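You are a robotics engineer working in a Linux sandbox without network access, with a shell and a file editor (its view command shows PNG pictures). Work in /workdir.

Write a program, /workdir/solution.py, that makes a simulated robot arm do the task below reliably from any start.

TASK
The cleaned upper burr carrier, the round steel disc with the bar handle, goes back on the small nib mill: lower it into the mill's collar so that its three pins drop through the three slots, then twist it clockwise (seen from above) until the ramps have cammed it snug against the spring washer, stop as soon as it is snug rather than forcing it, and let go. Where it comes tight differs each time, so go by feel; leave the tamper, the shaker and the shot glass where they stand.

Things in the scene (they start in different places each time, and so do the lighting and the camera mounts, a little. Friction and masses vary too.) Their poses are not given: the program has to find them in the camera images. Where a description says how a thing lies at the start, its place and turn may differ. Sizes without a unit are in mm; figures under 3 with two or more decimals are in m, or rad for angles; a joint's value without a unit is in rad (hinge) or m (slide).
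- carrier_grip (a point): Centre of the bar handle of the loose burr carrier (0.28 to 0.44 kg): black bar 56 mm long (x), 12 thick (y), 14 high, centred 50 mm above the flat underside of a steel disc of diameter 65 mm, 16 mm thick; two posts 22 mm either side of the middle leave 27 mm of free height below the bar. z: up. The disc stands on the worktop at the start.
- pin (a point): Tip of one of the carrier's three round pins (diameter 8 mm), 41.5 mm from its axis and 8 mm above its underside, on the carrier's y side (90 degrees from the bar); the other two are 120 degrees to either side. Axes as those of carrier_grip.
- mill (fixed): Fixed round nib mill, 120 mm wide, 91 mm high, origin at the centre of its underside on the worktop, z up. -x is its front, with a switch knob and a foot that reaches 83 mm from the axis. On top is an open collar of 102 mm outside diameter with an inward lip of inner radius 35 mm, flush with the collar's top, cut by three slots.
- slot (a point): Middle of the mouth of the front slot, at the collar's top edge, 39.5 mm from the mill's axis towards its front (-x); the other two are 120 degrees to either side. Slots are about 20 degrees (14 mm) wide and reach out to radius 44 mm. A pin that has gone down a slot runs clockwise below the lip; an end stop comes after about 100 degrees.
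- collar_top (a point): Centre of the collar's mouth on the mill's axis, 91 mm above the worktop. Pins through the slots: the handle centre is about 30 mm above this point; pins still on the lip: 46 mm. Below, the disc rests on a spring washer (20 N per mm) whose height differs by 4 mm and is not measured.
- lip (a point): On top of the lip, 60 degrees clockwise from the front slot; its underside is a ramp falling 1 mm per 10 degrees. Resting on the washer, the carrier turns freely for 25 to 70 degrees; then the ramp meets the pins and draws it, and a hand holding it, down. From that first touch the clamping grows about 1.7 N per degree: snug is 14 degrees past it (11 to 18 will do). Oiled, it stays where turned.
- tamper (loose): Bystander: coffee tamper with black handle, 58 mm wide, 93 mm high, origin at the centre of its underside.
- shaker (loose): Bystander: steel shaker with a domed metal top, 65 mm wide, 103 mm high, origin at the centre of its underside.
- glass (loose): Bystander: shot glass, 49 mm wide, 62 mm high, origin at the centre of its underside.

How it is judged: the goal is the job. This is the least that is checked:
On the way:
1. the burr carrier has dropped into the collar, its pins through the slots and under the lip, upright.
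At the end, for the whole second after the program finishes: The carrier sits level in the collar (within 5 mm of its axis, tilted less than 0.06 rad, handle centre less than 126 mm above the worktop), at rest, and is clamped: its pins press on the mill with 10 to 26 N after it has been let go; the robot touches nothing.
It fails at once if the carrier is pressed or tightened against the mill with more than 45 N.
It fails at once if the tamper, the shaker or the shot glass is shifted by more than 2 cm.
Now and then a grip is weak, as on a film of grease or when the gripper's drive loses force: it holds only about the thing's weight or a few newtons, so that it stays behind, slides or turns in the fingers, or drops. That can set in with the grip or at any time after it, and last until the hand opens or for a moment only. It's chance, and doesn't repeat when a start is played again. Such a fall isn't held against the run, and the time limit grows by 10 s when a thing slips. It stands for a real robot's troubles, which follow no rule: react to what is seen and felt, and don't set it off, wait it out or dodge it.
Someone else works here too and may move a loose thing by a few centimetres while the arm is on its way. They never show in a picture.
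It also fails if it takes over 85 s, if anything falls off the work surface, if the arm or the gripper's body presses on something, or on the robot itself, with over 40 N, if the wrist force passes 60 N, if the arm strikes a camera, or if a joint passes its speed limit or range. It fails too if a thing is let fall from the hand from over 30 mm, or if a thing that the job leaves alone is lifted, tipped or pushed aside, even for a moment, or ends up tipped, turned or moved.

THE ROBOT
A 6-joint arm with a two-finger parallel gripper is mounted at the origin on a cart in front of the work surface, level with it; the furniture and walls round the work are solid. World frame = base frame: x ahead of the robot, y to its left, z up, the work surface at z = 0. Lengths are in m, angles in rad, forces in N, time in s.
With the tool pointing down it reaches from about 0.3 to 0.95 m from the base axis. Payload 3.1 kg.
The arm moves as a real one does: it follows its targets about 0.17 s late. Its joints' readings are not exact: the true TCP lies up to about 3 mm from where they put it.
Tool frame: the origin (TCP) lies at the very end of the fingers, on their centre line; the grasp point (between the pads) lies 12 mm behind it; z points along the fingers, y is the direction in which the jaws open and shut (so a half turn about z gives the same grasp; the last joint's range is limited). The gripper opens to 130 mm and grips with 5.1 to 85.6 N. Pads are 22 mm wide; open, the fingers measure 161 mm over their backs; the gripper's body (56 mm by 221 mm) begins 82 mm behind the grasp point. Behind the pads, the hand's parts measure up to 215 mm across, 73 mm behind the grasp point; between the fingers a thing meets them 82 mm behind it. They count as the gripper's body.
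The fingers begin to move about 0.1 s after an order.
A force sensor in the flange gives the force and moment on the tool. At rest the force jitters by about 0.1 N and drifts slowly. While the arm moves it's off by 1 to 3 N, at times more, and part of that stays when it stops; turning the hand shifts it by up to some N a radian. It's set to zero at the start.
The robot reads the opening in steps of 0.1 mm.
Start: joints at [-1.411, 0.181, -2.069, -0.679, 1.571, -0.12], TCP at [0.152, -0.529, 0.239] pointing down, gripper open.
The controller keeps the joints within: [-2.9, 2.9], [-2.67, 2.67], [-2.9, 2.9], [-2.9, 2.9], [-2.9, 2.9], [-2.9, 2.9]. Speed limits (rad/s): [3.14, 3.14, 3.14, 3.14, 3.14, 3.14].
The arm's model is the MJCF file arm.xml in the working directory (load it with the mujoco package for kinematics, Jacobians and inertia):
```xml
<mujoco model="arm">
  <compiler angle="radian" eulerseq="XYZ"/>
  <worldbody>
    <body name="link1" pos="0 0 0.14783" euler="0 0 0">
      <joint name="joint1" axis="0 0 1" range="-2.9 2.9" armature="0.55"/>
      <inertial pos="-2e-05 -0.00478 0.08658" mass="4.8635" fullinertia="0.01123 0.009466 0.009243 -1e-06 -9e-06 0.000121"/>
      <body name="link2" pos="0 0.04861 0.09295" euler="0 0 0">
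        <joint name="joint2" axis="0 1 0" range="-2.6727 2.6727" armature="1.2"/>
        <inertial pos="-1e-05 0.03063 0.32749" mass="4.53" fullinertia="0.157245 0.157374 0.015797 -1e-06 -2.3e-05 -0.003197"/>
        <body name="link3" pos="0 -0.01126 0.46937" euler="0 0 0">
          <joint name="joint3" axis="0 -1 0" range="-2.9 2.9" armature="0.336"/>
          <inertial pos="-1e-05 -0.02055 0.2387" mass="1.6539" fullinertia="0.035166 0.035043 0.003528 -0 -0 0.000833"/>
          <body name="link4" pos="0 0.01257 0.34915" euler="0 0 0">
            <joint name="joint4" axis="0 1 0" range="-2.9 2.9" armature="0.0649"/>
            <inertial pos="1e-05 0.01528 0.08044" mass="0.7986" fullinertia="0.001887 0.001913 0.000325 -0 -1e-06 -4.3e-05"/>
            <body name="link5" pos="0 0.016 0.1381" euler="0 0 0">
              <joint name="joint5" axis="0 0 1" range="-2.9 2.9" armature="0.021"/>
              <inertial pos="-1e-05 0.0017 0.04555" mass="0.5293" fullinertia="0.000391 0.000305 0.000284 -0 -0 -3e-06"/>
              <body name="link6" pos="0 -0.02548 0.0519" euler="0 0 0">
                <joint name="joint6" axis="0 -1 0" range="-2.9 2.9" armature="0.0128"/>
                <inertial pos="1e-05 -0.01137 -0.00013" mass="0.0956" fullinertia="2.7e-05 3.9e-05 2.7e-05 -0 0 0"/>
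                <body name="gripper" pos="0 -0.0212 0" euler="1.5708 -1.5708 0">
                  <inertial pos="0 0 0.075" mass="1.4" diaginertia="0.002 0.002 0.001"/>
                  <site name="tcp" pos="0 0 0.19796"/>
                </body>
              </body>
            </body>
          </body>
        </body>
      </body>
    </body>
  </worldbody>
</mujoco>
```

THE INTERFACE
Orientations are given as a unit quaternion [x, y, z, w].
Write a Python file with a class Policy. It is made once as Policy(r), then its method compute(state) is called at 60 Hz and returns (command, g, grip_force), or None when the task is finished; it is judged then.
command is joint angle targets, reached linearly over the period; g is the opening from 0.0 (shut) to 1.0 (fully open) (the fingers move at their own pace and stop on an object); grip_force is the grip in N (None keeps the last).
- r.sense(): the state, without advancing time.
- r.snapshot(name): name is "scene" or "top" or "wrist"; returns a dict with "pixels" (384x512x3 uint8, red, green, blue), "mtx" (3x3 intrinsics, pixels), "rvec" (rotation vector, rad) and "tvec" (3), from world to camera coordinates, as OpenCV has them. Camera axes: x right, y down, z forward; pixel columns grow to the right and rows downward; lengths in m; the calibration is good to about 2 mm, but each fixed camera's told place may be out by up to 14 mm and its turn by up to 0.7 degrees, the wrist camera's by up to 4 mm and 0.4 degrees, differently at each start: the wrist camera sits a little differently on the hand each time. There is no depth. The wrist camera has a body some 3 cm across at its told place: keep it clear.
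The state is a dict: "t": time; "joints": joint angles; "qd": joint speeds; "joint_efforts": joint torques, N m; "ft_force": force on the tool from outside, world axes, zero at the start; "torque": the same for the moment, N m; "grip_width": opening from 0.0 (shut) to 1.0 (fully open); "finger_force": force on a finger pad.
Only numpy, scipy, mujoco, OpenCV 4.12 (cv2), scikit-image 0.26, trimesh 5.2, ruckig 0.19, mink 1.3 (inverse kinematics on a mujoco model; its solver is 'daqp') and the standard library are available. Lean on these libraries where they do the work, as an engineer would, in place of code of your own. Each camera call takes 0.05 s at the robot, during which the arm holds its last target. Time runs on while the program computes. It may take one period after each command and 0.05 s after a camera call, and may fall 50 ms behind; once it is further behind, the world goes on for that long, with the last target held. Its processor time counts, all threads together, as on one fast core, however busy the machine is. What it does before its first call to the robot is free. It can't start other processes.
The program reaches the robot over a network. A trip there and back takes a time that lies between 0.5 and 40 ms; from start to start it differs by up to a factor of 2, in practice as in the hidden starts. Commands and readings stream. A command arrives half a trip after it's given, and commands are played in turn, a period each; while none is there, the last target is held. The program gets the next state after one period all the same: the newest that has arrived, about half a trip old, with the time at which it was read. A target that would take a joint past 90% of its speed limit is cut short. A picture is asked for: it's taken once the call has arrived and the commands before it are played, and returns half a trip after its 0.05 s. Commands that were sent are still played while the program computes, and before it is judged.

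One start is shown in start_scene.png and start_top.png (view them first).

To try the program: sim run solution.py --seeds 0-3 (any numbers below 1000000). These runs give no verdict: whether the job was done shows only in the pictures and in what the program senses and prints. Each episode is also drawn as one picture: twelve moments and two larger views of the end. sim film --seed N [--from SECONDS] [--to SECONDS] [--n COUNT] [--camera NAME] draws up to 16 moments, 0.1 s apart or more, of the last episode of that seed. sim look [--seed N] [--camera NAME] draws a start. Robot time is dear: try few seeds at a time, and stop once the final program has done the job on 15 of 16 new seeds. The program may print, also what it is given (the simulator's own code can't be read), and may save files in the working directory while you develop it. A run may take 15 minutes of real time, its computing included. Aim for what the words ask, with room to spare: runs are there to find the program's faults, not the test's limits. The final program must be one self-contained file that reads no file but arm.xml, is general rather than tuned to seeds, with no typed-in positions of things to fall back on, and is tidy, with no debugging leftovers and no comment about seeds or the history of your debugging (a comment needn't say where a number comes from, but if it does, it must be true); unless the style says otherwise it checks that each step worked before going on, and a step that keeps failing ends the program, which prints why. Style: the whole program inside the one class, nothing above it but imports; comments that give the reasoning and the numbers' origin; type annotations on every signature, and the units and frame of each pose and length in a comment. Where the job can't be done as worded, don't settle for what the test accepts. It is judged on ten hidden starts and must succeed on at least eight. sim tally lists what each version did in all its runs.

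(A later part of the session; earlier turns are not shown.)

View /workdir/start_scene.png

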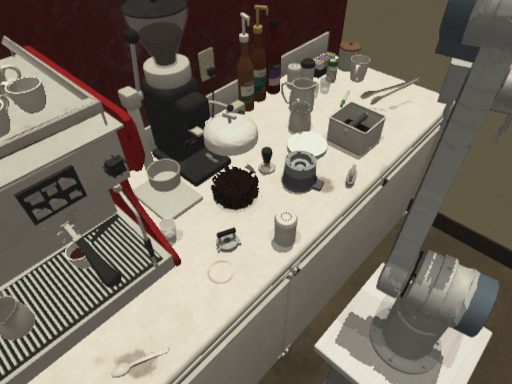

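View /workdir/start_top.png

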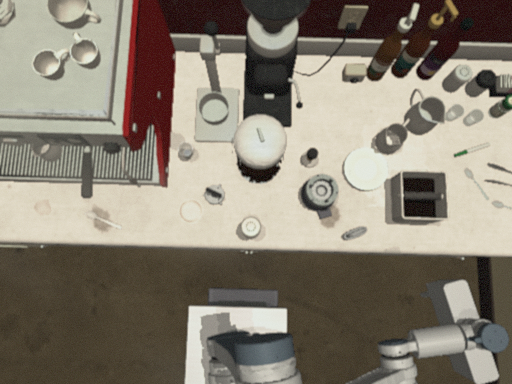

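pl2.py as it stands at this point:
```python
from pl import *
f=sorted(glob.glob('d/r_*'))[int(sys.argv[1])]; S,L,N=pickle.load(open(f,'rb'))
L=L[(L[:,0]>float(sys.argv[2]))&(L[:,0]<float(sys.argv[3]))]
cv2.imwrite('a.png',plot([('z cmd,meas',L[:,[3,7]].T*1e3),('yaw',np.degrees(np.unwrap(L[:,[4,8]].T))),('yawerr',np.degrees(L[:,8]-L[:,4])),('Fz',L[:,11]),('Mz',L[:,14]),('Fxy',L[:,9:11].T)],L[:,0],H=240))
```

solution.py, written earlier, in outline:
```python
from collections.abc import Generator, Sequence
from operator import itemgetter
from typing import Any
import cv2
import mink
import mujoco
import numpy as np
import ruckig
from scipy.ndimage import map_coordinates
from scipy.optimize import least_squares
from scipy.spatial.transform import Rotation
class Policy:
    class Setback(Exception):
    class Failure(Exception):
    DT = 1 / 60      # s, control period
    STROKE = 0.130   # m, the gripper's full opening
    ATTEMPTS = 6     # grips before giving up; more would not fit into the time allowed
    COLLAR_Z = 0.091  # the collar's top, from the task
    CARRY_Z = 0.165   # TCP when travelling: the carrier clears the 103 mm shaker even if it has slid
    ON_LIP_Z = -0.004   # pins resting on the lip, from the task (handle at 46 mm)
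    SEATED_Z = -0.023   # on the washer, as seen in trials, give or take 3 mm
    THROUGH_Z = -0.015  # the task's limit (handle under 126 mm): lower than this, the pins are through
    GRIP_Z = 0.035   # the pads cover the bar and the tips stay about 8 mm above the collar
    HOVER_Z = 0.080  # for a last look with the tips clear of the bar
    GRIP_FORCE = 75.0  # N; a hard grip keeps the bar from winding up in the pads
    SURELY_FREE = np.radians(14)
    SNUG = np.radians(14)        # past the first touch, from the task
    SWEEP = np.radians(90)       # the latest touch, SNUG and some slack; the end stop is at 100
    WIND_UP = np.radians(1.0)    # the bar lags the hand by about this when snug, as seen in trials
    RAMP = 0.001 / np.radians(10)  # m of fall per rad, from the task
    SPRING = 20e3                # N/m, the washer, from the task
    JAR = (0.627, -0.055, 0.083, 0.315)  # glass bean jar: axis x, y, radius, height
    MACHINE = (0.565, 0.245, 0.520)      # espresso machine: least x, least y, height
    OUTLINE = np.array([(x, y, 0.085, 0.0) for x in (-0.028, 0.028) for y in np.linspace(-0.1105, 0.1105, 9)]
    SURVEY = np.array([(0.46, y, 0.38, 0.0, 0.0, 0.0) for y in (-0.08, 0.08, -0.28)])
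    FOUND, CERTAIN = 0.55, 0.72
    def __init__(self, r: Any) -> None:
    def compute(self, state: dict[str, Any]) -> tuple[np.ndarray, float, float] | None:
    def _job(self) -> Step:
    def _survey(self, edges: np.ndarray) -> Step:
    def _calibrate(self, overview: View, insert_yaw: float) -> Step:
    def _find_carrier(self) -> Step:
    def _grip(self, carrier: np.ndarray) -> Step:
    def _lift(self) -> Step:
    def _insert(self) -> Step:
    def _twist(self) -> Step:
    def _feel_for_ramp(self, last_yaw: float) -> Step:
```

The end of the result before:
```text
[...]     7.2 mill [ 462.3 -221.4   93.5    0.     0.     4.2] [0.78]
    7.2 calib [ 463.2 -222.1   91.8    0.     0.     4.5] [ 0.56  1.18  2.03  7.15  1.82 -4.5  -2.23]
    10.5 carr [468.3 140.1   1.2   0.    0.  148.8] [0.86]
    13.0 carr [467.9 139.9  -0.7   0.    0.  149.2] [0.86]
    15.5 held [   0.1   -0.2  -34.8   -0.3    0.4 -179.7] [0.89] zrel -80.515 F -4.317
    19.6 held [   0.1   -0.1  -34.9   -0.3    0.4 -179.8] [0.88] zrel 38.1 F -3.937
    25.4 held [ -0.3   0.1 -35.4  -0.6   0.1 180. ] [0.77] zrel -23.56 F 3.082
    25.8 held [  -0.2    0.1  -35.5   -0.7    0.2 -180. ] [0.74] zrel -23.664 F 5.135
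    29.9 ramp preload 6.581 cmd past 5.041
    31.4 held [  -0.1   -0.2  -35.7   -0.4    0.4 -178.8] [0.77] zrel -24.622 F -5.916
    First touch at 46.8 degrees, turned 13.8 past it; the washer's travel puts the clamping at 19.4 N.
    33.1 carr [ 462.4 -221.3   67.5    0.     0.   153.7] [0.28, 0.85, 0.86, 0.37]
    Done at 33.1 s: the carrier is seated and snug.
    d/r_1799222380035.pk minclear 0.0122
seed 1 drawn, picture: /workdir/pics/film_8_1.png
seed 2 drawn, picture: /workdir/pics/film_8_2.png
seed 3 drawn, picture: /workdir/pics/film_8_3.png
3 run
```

```bash
cd /workdir; python pl2.py -2 24.2 32.3
```

View /workdir/a.png

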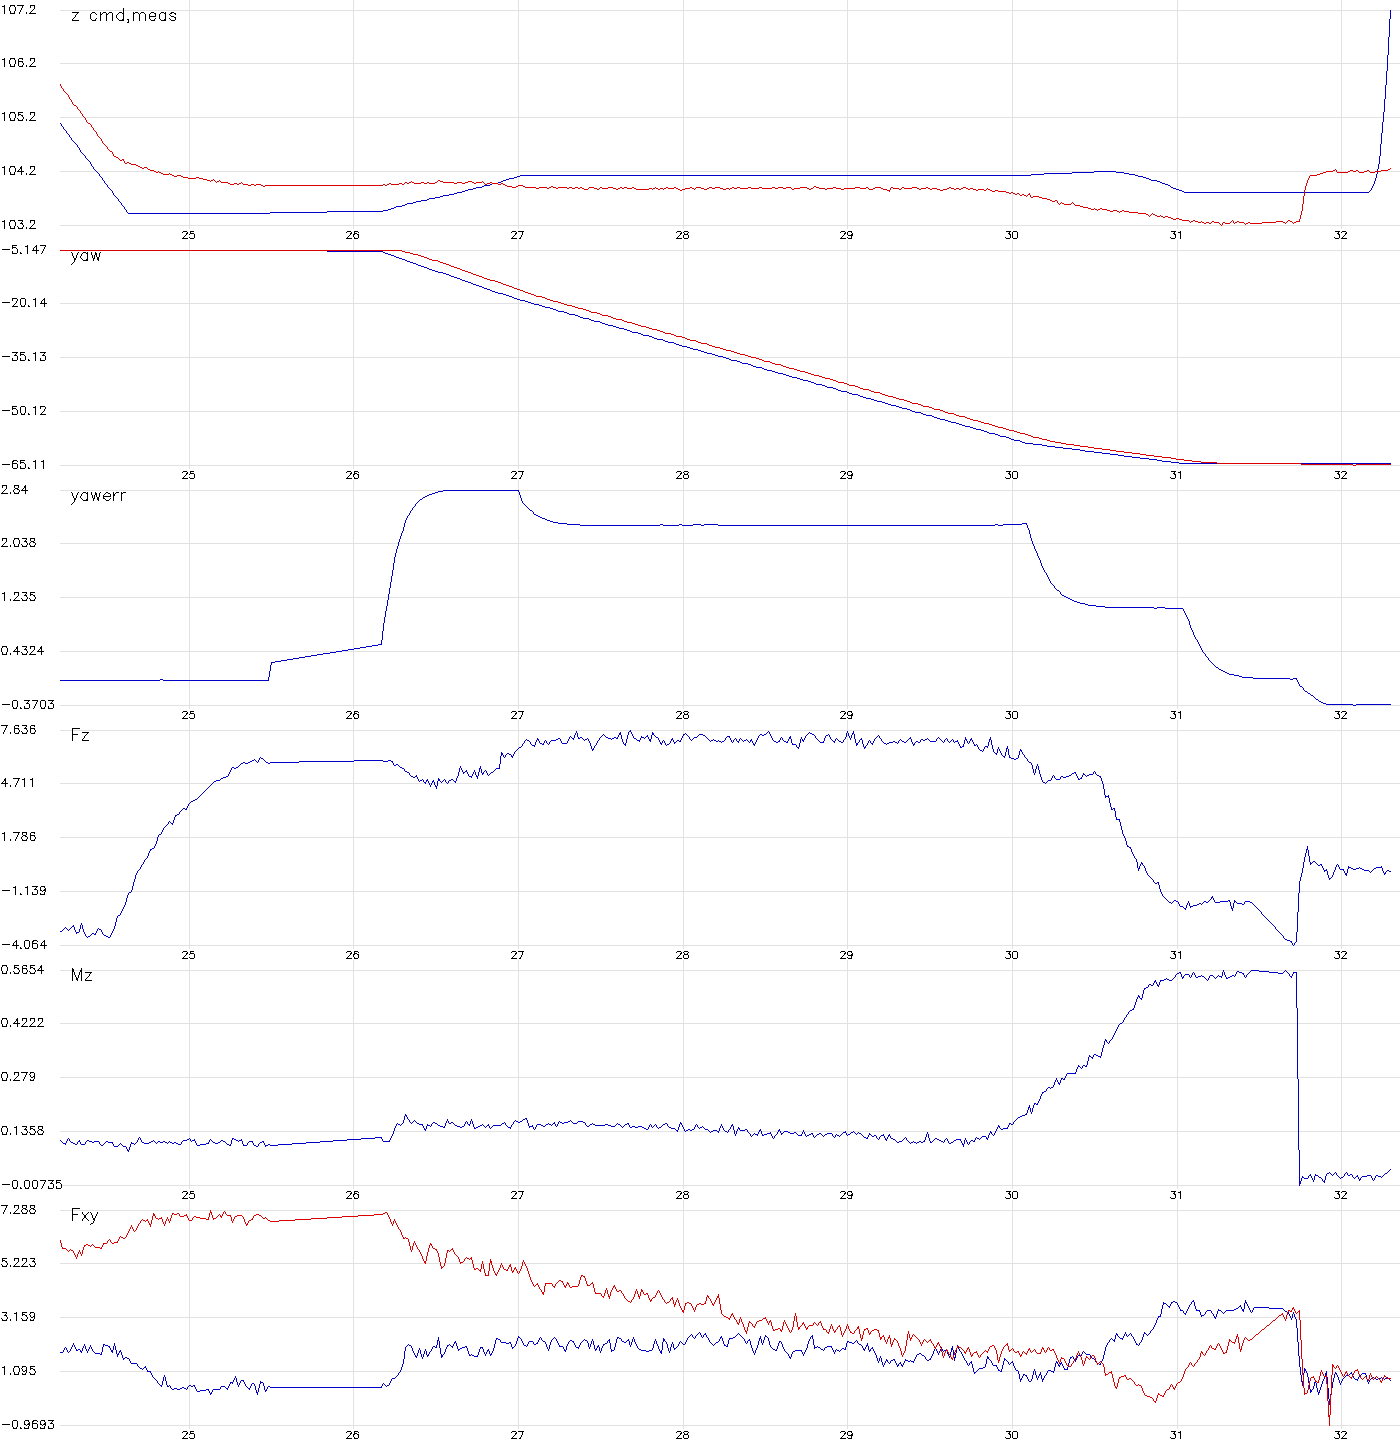

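```bash
cd /workdir; cat > ov.py <<'E'
import pickle,glob,sys,numpy as np,cv2
from solution import Policy
def offline():
    P=Policy.__new__(Policy); P.mill_edges,P.carrier_edges=P._edge_models(); P.mount_error=np.zeros(7); P.mill=np.eye(4); return P
def view(P,c):
    w=P._pose(np.ravel(c['tvec'])); w[:3,:3]=cv2.Rodrigues(np.array(c['rvec'],float))[0]
    P.mount_error=c['mount'].copy(); P.mill=c['mill']
    return dict(grey=cv2.GaussianBlur(c['pixels'].astype(np.float32).mean(2),(0,0),.6),intrinsics=np.array(c['mtx']),camera=np.linalg.inv(w),hand=c['hand'],gap=c['gap'])
def draw(P,c,W=400):
    v=view(P,c); n,pose,sc=max(c['fits'],key=lambda f:f[2]); E=P.mill_edges if n==len(P.mill_edges) else P.carrier_edges
    if sc<.5: return cv2.resize(c['pixels'][...,::-1],(W,W))
    rows=P._visible(v,E,pose); M=P._projection(v,P.mount_error)@pose; m=P._project(M,rows[:,:3]); m=m[((m>3)&(m<np.array([508,380]))).all(1)]
    off=P._match(v,E,pose,1.5)[3]; a=P._project(M,E[:,:3]); lo=a.min(0)-10; S=W/(np.ptp(a,axis=0).max()+20)
    im=cv2.warpAffine(c['pixels'][...,::-1].copy(),np.array([[S,0,-lo[0]*S],[0,S,-lo[1]*S]]),(W,W),flags=cv2.INTER_CUBIC)
    for p,o in zip(m,off): cv2.circle(im,tuple(int(round(a)) for a in (p-lo)*S),2,(0,255,0) if abs(o)<.8 else (0,0,255) if np.isinf(o) else (0,200,255),-1)
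    cv2.putText(im,'%.1fs %.2f'%(c['t'],sc),(5,18),0,.6,(255,0,255),2); return im
def tile(ims,k=4):
    ims=ims+[ims[0]*0]*(-len(ims)%k); return np.vstack([np.hstack(ims[i:i+k]) for i in range(0,len(ims),k)])
if __name__=='__main__':
    P=offline(); ims=[]
    for a in sys.argv[1:]:
        f,*ix=a.split(','); S=pickle.load(open(f if f.endswith('pk') else sorted(glob.glob('d/r_*'))[int(f)],'rb'))[0]
        ims+=[draw(P,S[int(i)]) for i in (ix or range(len(S)))]
    cv2.imwrite('a.png',tile(ims))
E
python ov.py -1,1,-5,-3,-2 -2,1,-5,-3,-2 -3,2,-5,-3,-2
```

View /workdir/a.png

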